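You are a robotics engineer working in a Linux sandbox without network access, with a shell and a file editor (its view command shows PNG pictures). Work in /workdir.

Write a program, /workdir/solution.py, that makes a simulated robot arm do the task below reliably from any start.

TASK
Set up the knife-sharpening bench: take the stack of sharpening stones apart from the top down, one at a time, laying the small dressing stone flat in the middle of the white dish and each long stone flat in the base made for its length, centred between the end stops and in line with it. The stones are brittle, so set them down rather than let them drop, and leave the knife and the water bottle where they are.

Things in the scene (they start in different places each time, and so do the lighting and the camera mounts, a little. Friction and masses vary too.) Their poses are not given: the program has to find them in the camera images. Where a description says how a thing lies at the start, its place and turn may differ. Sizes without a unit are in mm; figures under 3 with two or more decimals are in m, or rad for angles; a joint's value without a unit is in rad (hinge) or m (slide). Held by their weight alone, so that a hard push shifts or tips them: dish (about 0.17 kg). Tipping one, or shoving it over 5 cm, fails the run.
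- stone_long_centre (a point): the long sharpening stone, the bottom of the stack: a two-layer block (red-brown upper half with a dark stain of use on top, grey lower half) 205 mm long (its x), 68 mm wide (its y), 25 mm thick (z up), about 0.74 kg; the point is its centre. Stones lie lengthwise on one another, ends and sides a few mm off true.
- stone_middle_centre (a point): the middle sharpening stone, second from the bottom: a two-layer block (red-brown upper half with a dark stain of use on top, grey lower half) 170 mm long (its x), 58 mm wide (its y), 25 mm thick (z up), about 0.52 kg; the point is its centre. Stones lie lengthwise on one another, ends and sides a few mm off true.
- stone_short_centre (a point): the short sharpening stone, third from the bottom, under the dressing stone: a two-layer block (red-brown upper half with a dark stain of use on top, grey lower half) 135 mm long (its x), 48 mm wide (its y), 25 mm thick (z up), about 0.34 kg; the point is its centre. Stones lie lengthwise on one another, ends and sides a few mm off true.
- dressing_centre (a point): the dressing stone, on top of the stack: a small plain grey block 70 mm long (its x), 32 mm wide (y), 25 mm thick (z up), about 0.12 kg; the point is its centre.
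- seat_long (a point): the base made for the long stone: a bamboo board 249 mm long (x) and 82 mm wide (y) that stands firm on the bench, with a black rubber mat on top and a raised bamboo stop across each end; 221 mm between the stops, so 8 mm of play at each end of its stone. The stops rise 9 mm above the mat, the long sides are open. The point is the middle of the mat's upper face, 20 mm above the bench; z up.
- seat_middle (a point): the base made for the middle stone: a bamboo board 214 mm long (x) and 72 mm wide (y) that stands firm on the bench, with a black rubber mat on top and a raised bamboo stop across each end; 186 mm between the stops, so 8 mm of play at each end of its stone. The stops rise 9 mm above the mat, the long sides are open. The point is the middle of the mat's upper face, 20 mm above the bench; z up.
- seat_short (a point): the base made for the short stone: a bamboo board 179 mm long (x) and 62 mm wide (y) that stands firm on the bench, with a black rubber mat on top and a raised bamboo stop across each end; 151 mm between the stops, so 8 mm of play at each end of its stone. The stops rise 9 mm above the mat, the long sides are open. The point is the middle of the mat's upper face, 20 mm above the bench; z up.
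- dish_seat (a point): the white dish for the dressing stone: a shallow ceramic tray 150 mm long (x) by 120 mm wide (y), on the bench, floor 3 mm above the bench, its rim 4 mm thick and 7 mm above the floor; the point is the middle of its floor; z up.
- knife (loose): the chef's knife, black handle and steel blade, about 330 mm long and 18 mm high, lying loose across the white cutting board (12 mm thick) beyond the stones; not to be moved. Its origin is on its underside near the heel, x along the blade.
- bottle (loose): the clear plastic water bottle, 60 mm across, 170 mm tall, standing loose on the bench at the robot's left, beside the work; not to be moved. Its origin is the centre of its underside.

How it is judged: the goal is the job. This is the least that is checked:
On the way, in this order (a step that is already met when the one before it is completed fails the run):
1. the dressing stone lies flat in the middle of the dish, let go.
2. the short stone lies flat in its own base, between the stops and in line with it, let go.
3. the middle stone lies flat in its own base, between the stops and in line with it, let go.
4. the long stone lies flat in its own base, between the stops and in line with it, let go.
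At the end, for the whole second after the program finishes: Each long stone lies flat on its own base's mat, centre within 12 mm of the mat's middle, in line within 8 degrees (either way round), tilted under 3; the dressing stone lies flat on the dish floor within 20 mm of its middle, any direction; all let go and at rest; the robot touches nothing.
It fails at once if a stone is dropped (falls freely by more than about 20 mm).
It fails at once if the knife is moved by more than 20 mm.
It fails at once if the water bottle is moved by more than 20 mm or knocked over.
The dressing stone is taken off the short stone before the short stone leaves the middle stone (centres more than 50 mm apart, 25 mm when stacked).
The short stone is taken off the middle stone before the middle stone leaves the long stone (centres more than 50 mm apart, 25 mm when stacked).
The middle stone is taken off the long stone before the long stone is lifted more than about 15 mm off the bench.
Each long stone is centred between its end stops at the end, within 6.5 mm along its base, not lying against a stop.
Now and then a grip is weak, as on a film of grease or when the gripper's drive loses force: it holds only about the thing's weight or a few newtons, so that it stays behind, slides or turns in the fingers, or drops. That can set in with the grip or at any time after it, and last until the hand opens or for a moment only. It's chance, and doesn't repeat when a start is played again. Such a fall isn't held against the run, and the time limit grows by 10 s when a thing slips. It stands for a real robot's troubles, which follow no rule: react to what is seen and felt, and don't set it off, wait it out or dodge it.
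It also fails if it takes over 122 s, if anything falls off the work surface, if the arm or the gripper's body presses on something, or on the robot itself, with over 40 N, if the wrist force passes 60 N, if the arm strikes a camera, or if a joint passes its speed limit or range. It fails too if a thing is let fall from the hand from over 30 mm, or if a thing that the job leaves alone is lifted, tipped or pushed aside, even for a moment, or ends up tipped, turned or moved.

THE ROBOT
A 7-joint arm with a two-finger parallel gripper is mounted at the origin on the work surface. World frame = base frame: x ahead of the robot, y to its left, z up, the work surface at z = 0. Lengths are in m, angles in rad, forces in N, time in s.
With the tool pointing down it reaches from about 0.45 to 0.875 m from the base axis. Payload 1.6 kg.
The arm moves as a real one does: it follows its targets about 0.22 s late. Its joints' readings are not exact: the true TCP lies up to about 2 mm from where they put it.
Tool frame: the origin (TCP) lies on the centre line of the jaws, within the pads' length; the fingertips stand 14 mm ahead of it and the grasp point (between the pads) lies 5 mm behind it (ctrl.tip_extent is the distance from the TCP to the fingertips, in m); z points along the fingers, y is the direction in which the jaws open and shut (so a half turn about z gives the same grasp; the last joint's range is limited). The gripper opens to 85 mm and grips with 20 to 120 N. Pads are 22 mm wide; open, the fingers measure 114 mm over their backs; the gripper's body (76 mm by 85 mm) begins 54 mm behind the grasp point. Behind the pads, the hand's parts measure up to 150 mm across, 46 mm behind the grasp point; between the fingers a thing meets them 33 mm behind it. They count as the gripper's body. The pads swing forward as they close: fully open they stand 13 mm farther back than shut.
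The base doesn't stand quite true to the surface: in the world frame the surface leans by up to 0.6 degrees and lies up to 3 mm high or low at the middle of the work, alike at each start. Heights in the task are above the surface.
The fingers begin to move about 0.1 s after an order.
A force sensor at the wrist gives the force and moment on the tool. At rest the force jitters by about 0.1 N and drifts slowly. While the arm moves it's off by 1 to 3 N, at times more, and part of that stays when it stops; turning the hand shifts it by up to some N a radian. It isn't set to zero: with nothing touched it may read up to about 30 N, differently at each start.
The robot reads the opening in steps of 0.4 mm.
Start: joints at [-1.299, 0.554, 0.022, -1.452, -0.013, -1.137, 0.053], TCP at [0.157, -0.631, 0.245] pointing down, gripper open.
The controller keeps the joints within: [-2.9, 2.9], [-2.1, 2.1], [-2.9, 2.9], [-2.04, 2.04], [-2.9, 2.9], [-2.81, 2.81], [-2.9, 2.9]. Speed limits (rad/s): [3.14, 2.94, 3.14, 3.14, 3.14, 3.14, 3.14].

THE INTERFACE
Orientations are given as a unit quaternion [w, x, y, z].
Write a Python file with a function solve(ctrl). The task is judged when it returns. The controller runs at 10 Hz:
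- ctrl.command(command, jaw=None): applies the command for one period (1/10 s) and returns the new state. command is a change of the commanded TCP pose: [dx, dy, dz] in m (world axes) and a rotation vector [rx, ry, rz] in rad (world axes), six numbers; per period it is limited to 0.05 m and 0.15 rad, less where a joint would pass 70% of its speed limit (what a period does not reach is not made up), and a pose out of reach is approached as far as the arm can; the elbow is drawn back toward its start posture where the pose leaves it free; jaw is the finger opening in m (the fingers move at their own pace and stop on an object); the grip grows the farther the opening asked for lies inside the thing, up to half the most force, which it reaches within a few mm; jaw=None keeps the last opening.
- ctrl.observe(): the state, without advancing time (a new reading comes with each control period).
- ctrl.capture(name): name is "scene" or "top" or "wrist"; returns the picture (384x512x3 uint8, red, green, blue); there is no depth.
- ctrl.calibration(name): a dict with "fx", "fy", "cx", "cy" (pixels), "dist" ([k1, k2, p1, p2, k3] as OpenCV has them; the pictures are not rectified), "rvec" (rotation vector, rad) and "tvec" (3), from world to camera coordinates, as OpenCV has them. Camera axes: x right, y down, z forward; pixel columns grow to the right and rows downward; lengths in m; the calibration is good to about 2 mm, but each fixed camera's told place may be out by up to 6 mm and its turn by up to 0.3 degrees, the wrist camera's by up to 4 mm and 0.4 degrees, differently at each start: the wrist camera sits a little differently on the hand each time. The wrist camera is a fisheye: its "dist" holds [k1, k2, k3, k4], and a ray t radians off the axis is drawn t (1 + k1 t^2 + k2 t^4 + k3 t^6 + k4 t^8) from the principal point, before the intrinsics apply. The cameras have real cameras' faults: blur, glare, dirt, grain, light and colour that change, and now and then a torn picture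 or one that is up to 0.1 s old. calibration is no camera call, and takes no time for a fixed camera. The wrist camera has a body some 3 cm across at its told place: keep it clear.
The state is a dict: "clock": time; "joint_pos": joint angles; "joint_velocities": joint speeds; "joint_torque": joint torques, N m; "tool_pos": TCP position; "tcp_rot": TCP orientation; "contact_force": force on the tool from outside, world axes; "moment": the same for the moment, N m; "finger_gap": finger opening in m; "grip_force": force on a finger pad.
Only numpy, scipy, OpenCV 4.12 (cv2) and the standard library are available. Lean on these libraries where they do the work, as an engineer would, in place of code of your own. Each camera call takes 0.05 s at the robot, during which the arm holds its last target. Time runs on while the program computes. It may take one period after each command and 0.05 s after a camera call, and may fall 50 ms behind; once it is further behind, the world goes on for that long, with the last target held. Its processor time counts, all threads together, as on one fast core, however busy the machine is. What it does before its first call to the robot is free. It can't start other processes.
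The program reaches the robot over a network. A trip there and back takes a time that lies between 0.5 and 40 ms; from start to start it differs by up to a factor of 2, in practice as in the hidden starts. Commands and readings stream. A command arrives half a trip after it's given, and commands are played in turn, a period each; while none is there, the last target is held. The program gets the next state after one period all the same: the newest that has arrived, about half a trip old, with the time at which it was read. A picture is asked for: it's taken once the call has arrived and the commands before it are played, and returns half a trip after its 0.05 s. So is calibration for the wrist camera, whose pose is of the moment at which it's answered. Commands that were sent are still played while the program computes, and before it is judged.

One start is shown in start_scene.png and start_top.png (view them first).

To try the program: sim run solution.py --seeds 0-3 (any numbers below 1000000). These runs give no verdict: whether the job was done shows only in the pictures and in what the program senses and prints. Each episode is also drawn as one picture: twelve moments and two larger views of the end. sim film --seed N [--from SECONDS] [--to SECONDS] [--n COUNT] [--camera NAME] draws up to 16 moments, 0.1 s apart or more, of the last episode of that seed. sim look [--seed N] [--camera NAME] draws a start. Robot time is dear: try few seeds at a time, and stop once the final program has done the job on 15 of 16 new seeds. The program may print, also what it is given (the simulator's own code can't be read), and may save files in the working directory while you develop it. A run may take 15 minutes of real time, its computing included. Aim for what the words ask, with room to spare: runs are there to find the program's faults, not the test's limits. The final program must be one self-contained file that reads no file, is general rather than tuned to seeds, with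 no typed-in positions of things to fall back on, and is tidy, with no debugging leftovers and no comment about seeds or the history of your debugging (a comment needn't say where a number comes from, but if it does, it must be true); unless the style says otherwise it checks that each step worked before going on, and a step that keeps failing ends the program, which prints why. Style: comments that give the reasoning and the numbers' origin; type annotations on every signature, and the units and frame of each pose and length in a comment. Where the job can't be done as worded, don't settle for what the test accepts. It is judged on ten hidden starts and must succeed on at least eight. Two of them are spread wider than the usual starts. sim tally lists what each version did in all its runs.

View /workdir/start_scene.png

View /workdir/start_top.png

```bash
cd /workdir; ls -la; sim --help; python -V; nproc
```

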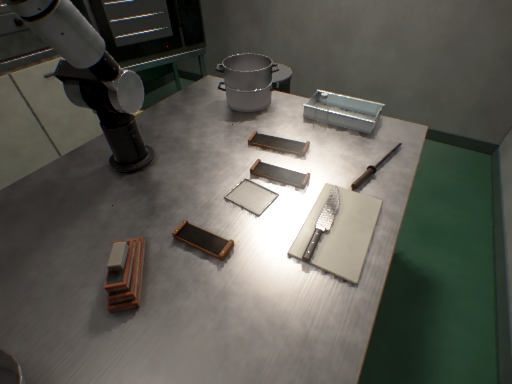

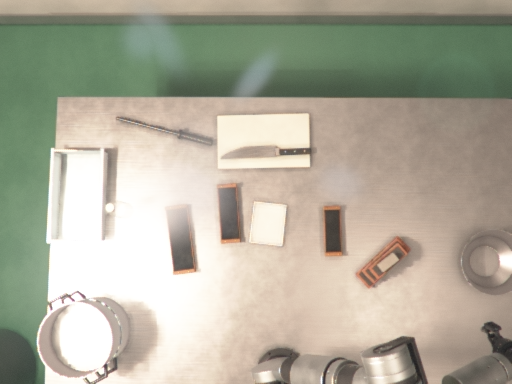

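```text
total 436
drwxr-xr-x  3 agent agent   4096 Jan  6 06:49 .
drwxr-xr-x 23 root  root    4096 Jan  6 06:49 ..
drwxr-xr-x  2 agent agent   4096 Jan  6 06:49 pics
-rw-r--r--  1 agent agent 216387 Jan  1  1970 start_scene.png
-rw-r--r--  1 agent agent 213900 Jan  1  1970 start_top.png
usage: sim [-h] {run,look,film,tally} ...

positional arguments:
  {run,look,film,tally}

options:
  -h, --help            show this help message and exit
Python 3.13.15
4
```

```bash
cd /workdir; for c in run look film tally; do sim $c --help; done; ls pics; python -c "import matplotlib; print(matplotlib.__version__)"; pip list 2>/dev/null
```

```text
usage: sim run [-h] [--seeds SEEDS] [--film] program

positional arguments:
  program

options:
  -h, --help     show this help message and exit
  --seeds SEEDS
  --film
usage: sim look [-h] [--seed SEED] [--camera CAMERA]

options:
  -h, --help       show this help message and exit
  --seed SEED
  --camera CAMERA
usage: sim film [-h] [--seed SEED] [--from START] [--to STOP] [--n N]
                [--camera CAMERA]

options:
  -h, --help       show this help message and exit
  --seed SEED
  --from START
  --to STOP
  --n N
  --camera CAMERA
usage: sim tally [-h] [program]

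positional arguments:
  program

options:
  -h, --help  show this help message and exit
Traceback (most recent call last):
  File "<string>", line 1, in <module>
    import matplotlib; print(matplotlib.__version__)
    ^^^^^^^^^^^^^^^^^
ModuleNotFoundError: No module named 'matplotlib'
```

```bash
cd /workdir; for s in 1 2 3; do sim look --seed $s --camera top; done; sim look --seed 1 --camera wrist; sim look --seed 1; ls -la . pics; sim tally
```

```text
picture: /workdir/pics/look_1.png
picture: /workdir/pics/look_2.png
picture: /workdir/pics/look_3.png
picture: /workdir/pics/look_4.png
picture: /workdir/pics/look_5.png
.:
total 436
drwxr-xr-x  3 agent agent   4096 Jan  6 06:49 .
drwxr-xr-x 23 root  root    4096 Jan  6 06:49 ..
drwxr-xr-x  2 agent agent   4096 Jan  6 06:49 pics
-rw-r--r--  1 agent agent 216387 Jan  1  1970 start_scene.png
-rw-r--r--  1 agent agent 213900 Jan  1  1970 start_top.png

pics:
total 1180
drwxr-xr-x 2 agent agent   4096 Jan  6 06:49 .
drwxr-xr-x 3 agent agent   4096 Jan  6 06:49 ..
-rw-r--r-- 1 agent agent 224362 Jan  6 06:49 look_1.png
-rw-r--r-- 1 agent agent 282274 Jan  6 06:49 look_2.png
-rw-r--r-- 1 agent agent 231645 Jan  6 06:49 look_3.png
-rw-r--r-- 1 agent agent 233640 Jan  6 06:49 look_4.png
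-rw-r--r-- 1 agent agent 218944 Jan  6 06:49 look_5.png
no runs yet
```

```bash
cd /workdir; python -c "
import cv2,numpy as np
im=[cv2.imread(f'pics/look_{i}.png') for i in range(1,6)]
print([i.shape for i in im])
cv2.imwrite('m.png',np.vstack([np.hstack(im[:3]),np.hstack(im[3:]+[im[0]*0])]))
"
```

View /workdir/m.png

```text
[(384, 512, 3), (384, 512, 3), (384, 512, 3), (384, 512, 3), (384, 512, 3)]
```

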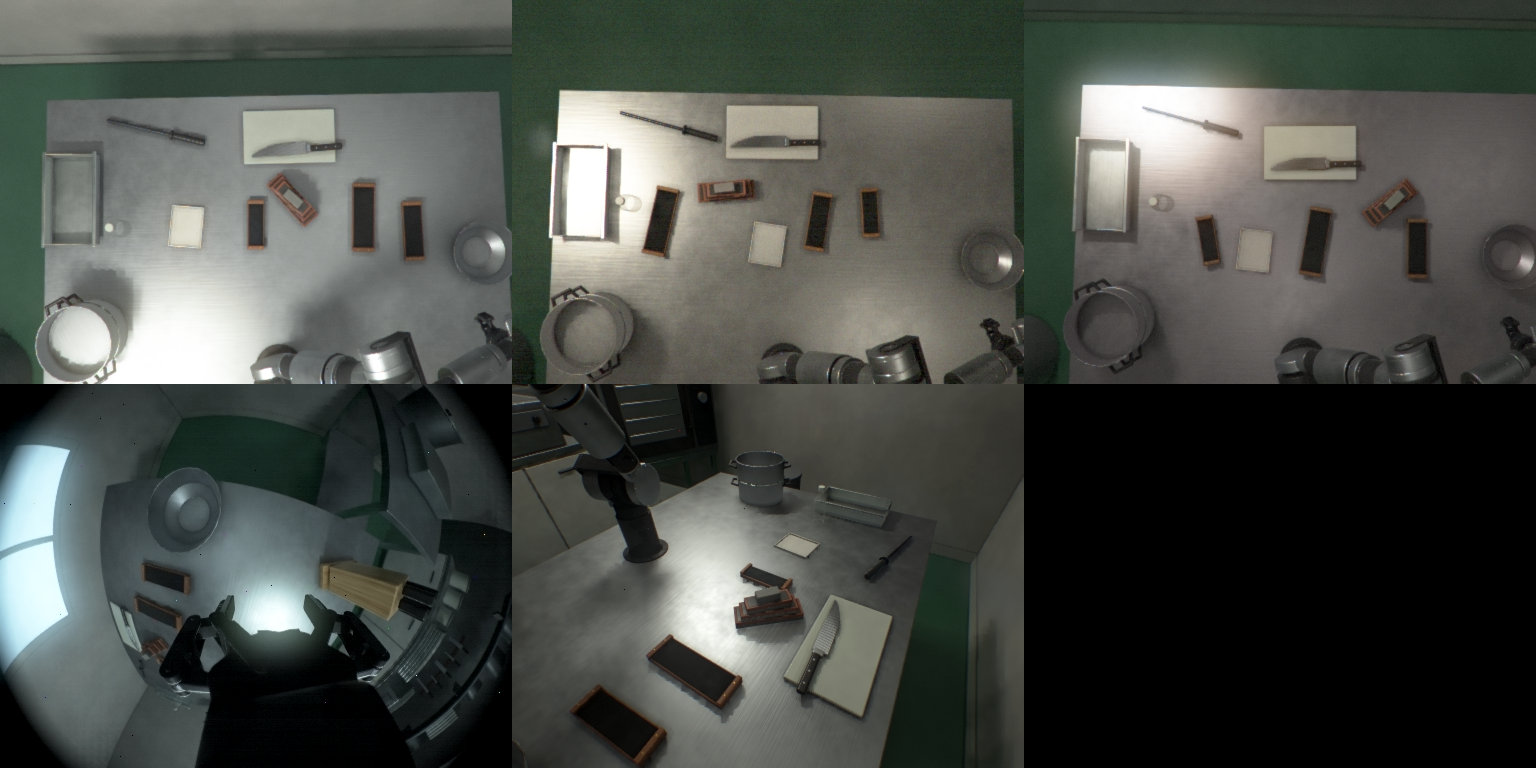

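```bash
mkdir -p /workdir/dev /workdir/data; cd /workdir; cat > dev/probe1.py <<'E'
import numpy as np, pickle, time, os
from scipy.spatial.transform import Rotation as Rot
def R_of(s):
    q=s['tcp_rot']; return Rot.from_quat([q[1],q[2],q[3],q[0]])
def solve(ctrl):
    np.set_printoptions(precision=4,suppress=True)
    s=ctrl.observe(); print(s); print([a for a in dir(ctrl) if not a.startswith('_')], ctrl.tip_extent)
    shots=[]; log=[]
    def shot(n):
        im=ctrl.capture(n); c=ctrl.calibration(n); shots.append((n,im,c,ctrl.observe()))
    for n in ('top','top','scene','scene','wrist'): shot(n)
    for i in (0,2,4): print(shots[i][2])
    print(R_of(s).as_matrix())
    P=np.array(s['tool_pos']); R=R_of(s)
    def go(p,yaw,T,jaw=None):
        nonlocal P,R
        R1=Rot.from_euler('z',yaw)*Rot.from_euler('x',np.pi)
        n=int(T*10); P0=P.copy(); rv=(R1*R.inv()).as_rotvec(); R0=R
        for k in range(1,n+1):
            u=k/n; u=u*u*(3-2*u)
            p1=P0+(np.array(p)-P0)*u; r1=Rot.from_rotvec(rv*u)*R0
            st=ctrl.command(np.r_[p1-P,(r1*R.inv()).as_rotvec()],jaw); P=p1;R=r1; log.append((P.copy(),R.as_quat(),st))
        for k in range(7):
            st=ctrl.command(np.zeros(6),jaw); log.append((P.copy(),R.as_quat(),st))
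        print(p,yaw,st['clock'],np.array(st['tool_pos'])-P,(R_of(st)*R.inv()).as_rotvec(),np.array(st['joint_pos']),np.array(st['contact_force']))
        shot('wrist')
    m=R.as_matrix(); y0=np.arctan2(m[1,0],m[0,0]); print('yaw0',y0)
    yw=y0+1.3
    go([0.5,-0.35,0.25],yw-0.3,2.5)
    go([0.55,-0.2,0.2],yw,1.2)
    go([0.55,0.0,0.2],yw,1.2)
    go([0.55,0.2,0.2],yw,1.2,0.05)
    go([0.6,0.0,0.16],yw+1.2,1.8,0.0)
    shot('top');shot('scene')
    k=len([f for f in os.listdir('data') if f.startswith('p1_')])
    pickle.dump((shots,log),open(f'data/p1_{k}.pkl','wb'))
E
time sim run dev/probe1.py --seeds 1; ls data pics
```

```text
seed 1: ran (13.79 s)
  peaks (forces smoothed over 0.04 s; joint_speed as a share of its limit): {'wrist_N': 0.57, 'joint_speed': 0.36}
  printed:
    {'clock': 0.0, 'joint_pos': array([-1.2988,  0.5537,  0.0225, -1.4525, -0.0129, -1.1366,  0.0528]), 'joint_velocities': array([-0.0009,  0.    ,  0.0011,  0.0009,  0.0009,  0.0007,  0.0002]), 'joint_torque': array([  0.0233, -45.3509,  -1.5723,  12.7129,  -0.5232,  -0.0047,
             0.0096]), 'tool_pos': array([ 0.1568, -0.6303,  0.2449]), 'tcp_rot': array([-0.0004,  0.7879, -0.6158, -0.0004]), 'contact_force': array([ 1.3342, -8.2929, -3.7893]), 'moment': array([ 0.0246, -0.0199,  0.0307]), 'grip_force': 0.0, 'finger_gap': 0.085306}
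    ['MotionError', 'calibration', 'capture', 'command', 'observe', 'tip_extent'] 0.014
    {'fx': 482.77333333333337, 'fy': 482.77333333333337, 'cx': 269.9, 'cy': 203.55333333333334, 'dist': array([-0.0103,  0.    ,  0.    ,  0.    ,  0.    ]), 'rvec': array([ 2.1606, -2.2061,  0.0649]), 'tvec': array([0.0411, 0.5822, 1.735 ])}
    {'fx': 278.496, 'fy': 278.496, 'cx': 262.58799999999997, 'cy': 192.428, 'dist': array([0., 0., 0., 0., 0.]), 'rvec': array([ 2.2046,  0.577 , -0.2632]), 'tvec': array([-0.5174, -0.1071,  1.1255])}
    {'fx': 122.0, 'fy': 121.75999999999999, 'cx': 256.3, 'cy': 189.62, 'dist': array([ 0.1013, -0.0175,  0.    ,  0.    ]), 'rvec': array([-0.3739,  3.054 ,  0.4391]), 'tvec': array([0.0183, 0.5864, 0.5615])}
    [[ 0.2415 -0.9704 -0.0002]
     [-0.9704 -0.2415  0.0011]
     [-0.0011 -0.     -1.    ]]
    yaw0 -1.3268640201056434
    [0.5, -0.35, 0.25] -0.32686402010564336 3.5917 [-0.0001 -0.0007  0.0004] [-0.0006 -0.0008 -0.0003] [-0.6862  0.4566  0.1715 -1.5951 -0.0848 -1.0961 -0.1658] [ 3.0852 -4.2797 -4.007 ]
    [0.55, -0.2, 0.2] -0.02686402010564337 5.6 [-0.0003 -0.0007  0.0003] [-0.0002 -0.0005 -0.0003] [-0.3969  0.4698  0.1309 -1.7142 -0.0721 -0.9618 -0.2115] [ 2.6771 -3.0529 -3.7789]
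    [0.55, 0.0, 0.2] -0.02686402010564337 7.6083 [-0.0001 -0.0009  0.0004] [-0.0001 -0.0011 -0.001 ] [ 0.0009  0.4228  0.0639 -1.7942 -0.0331 -0.9245  0.1071] [ 2.6224 -3.1236 -3.771 ]
    [0.55, 0.2, 0.2] -0.02686402010564337 9.6167 [ 0.0002 -0.0009  0.0005] [-0.0003 -0.0012 -0.0006] [ 0.3584  0.4814  0.0511 -1.6968 -0.0298 -0.9631  0.4484] [ 2.7409 -3.0234 -3.6265]
    [0.6, 0.0, 0.16] 1.1731359798943566 12.225 [ 0.     -0.0006  0.0005] [ 0.0009 -0.0004 -0.0004] [-0.0684  0.536   0.1607 -1.7174 -0.1038 -0.896  -1.0376] [-1.2105 -0.502  -3.4241]
seed 1 drawn, picture: /workdir/pics/film_1_1.png
1 run
data:
p1_0.pkl

pics:
film_1_1.png
look_1.png
look_2.png
look_3.png
look_4.png
look_5.png

real	0m10.451s
user	0m0.025s
sys	0m0.005s
```

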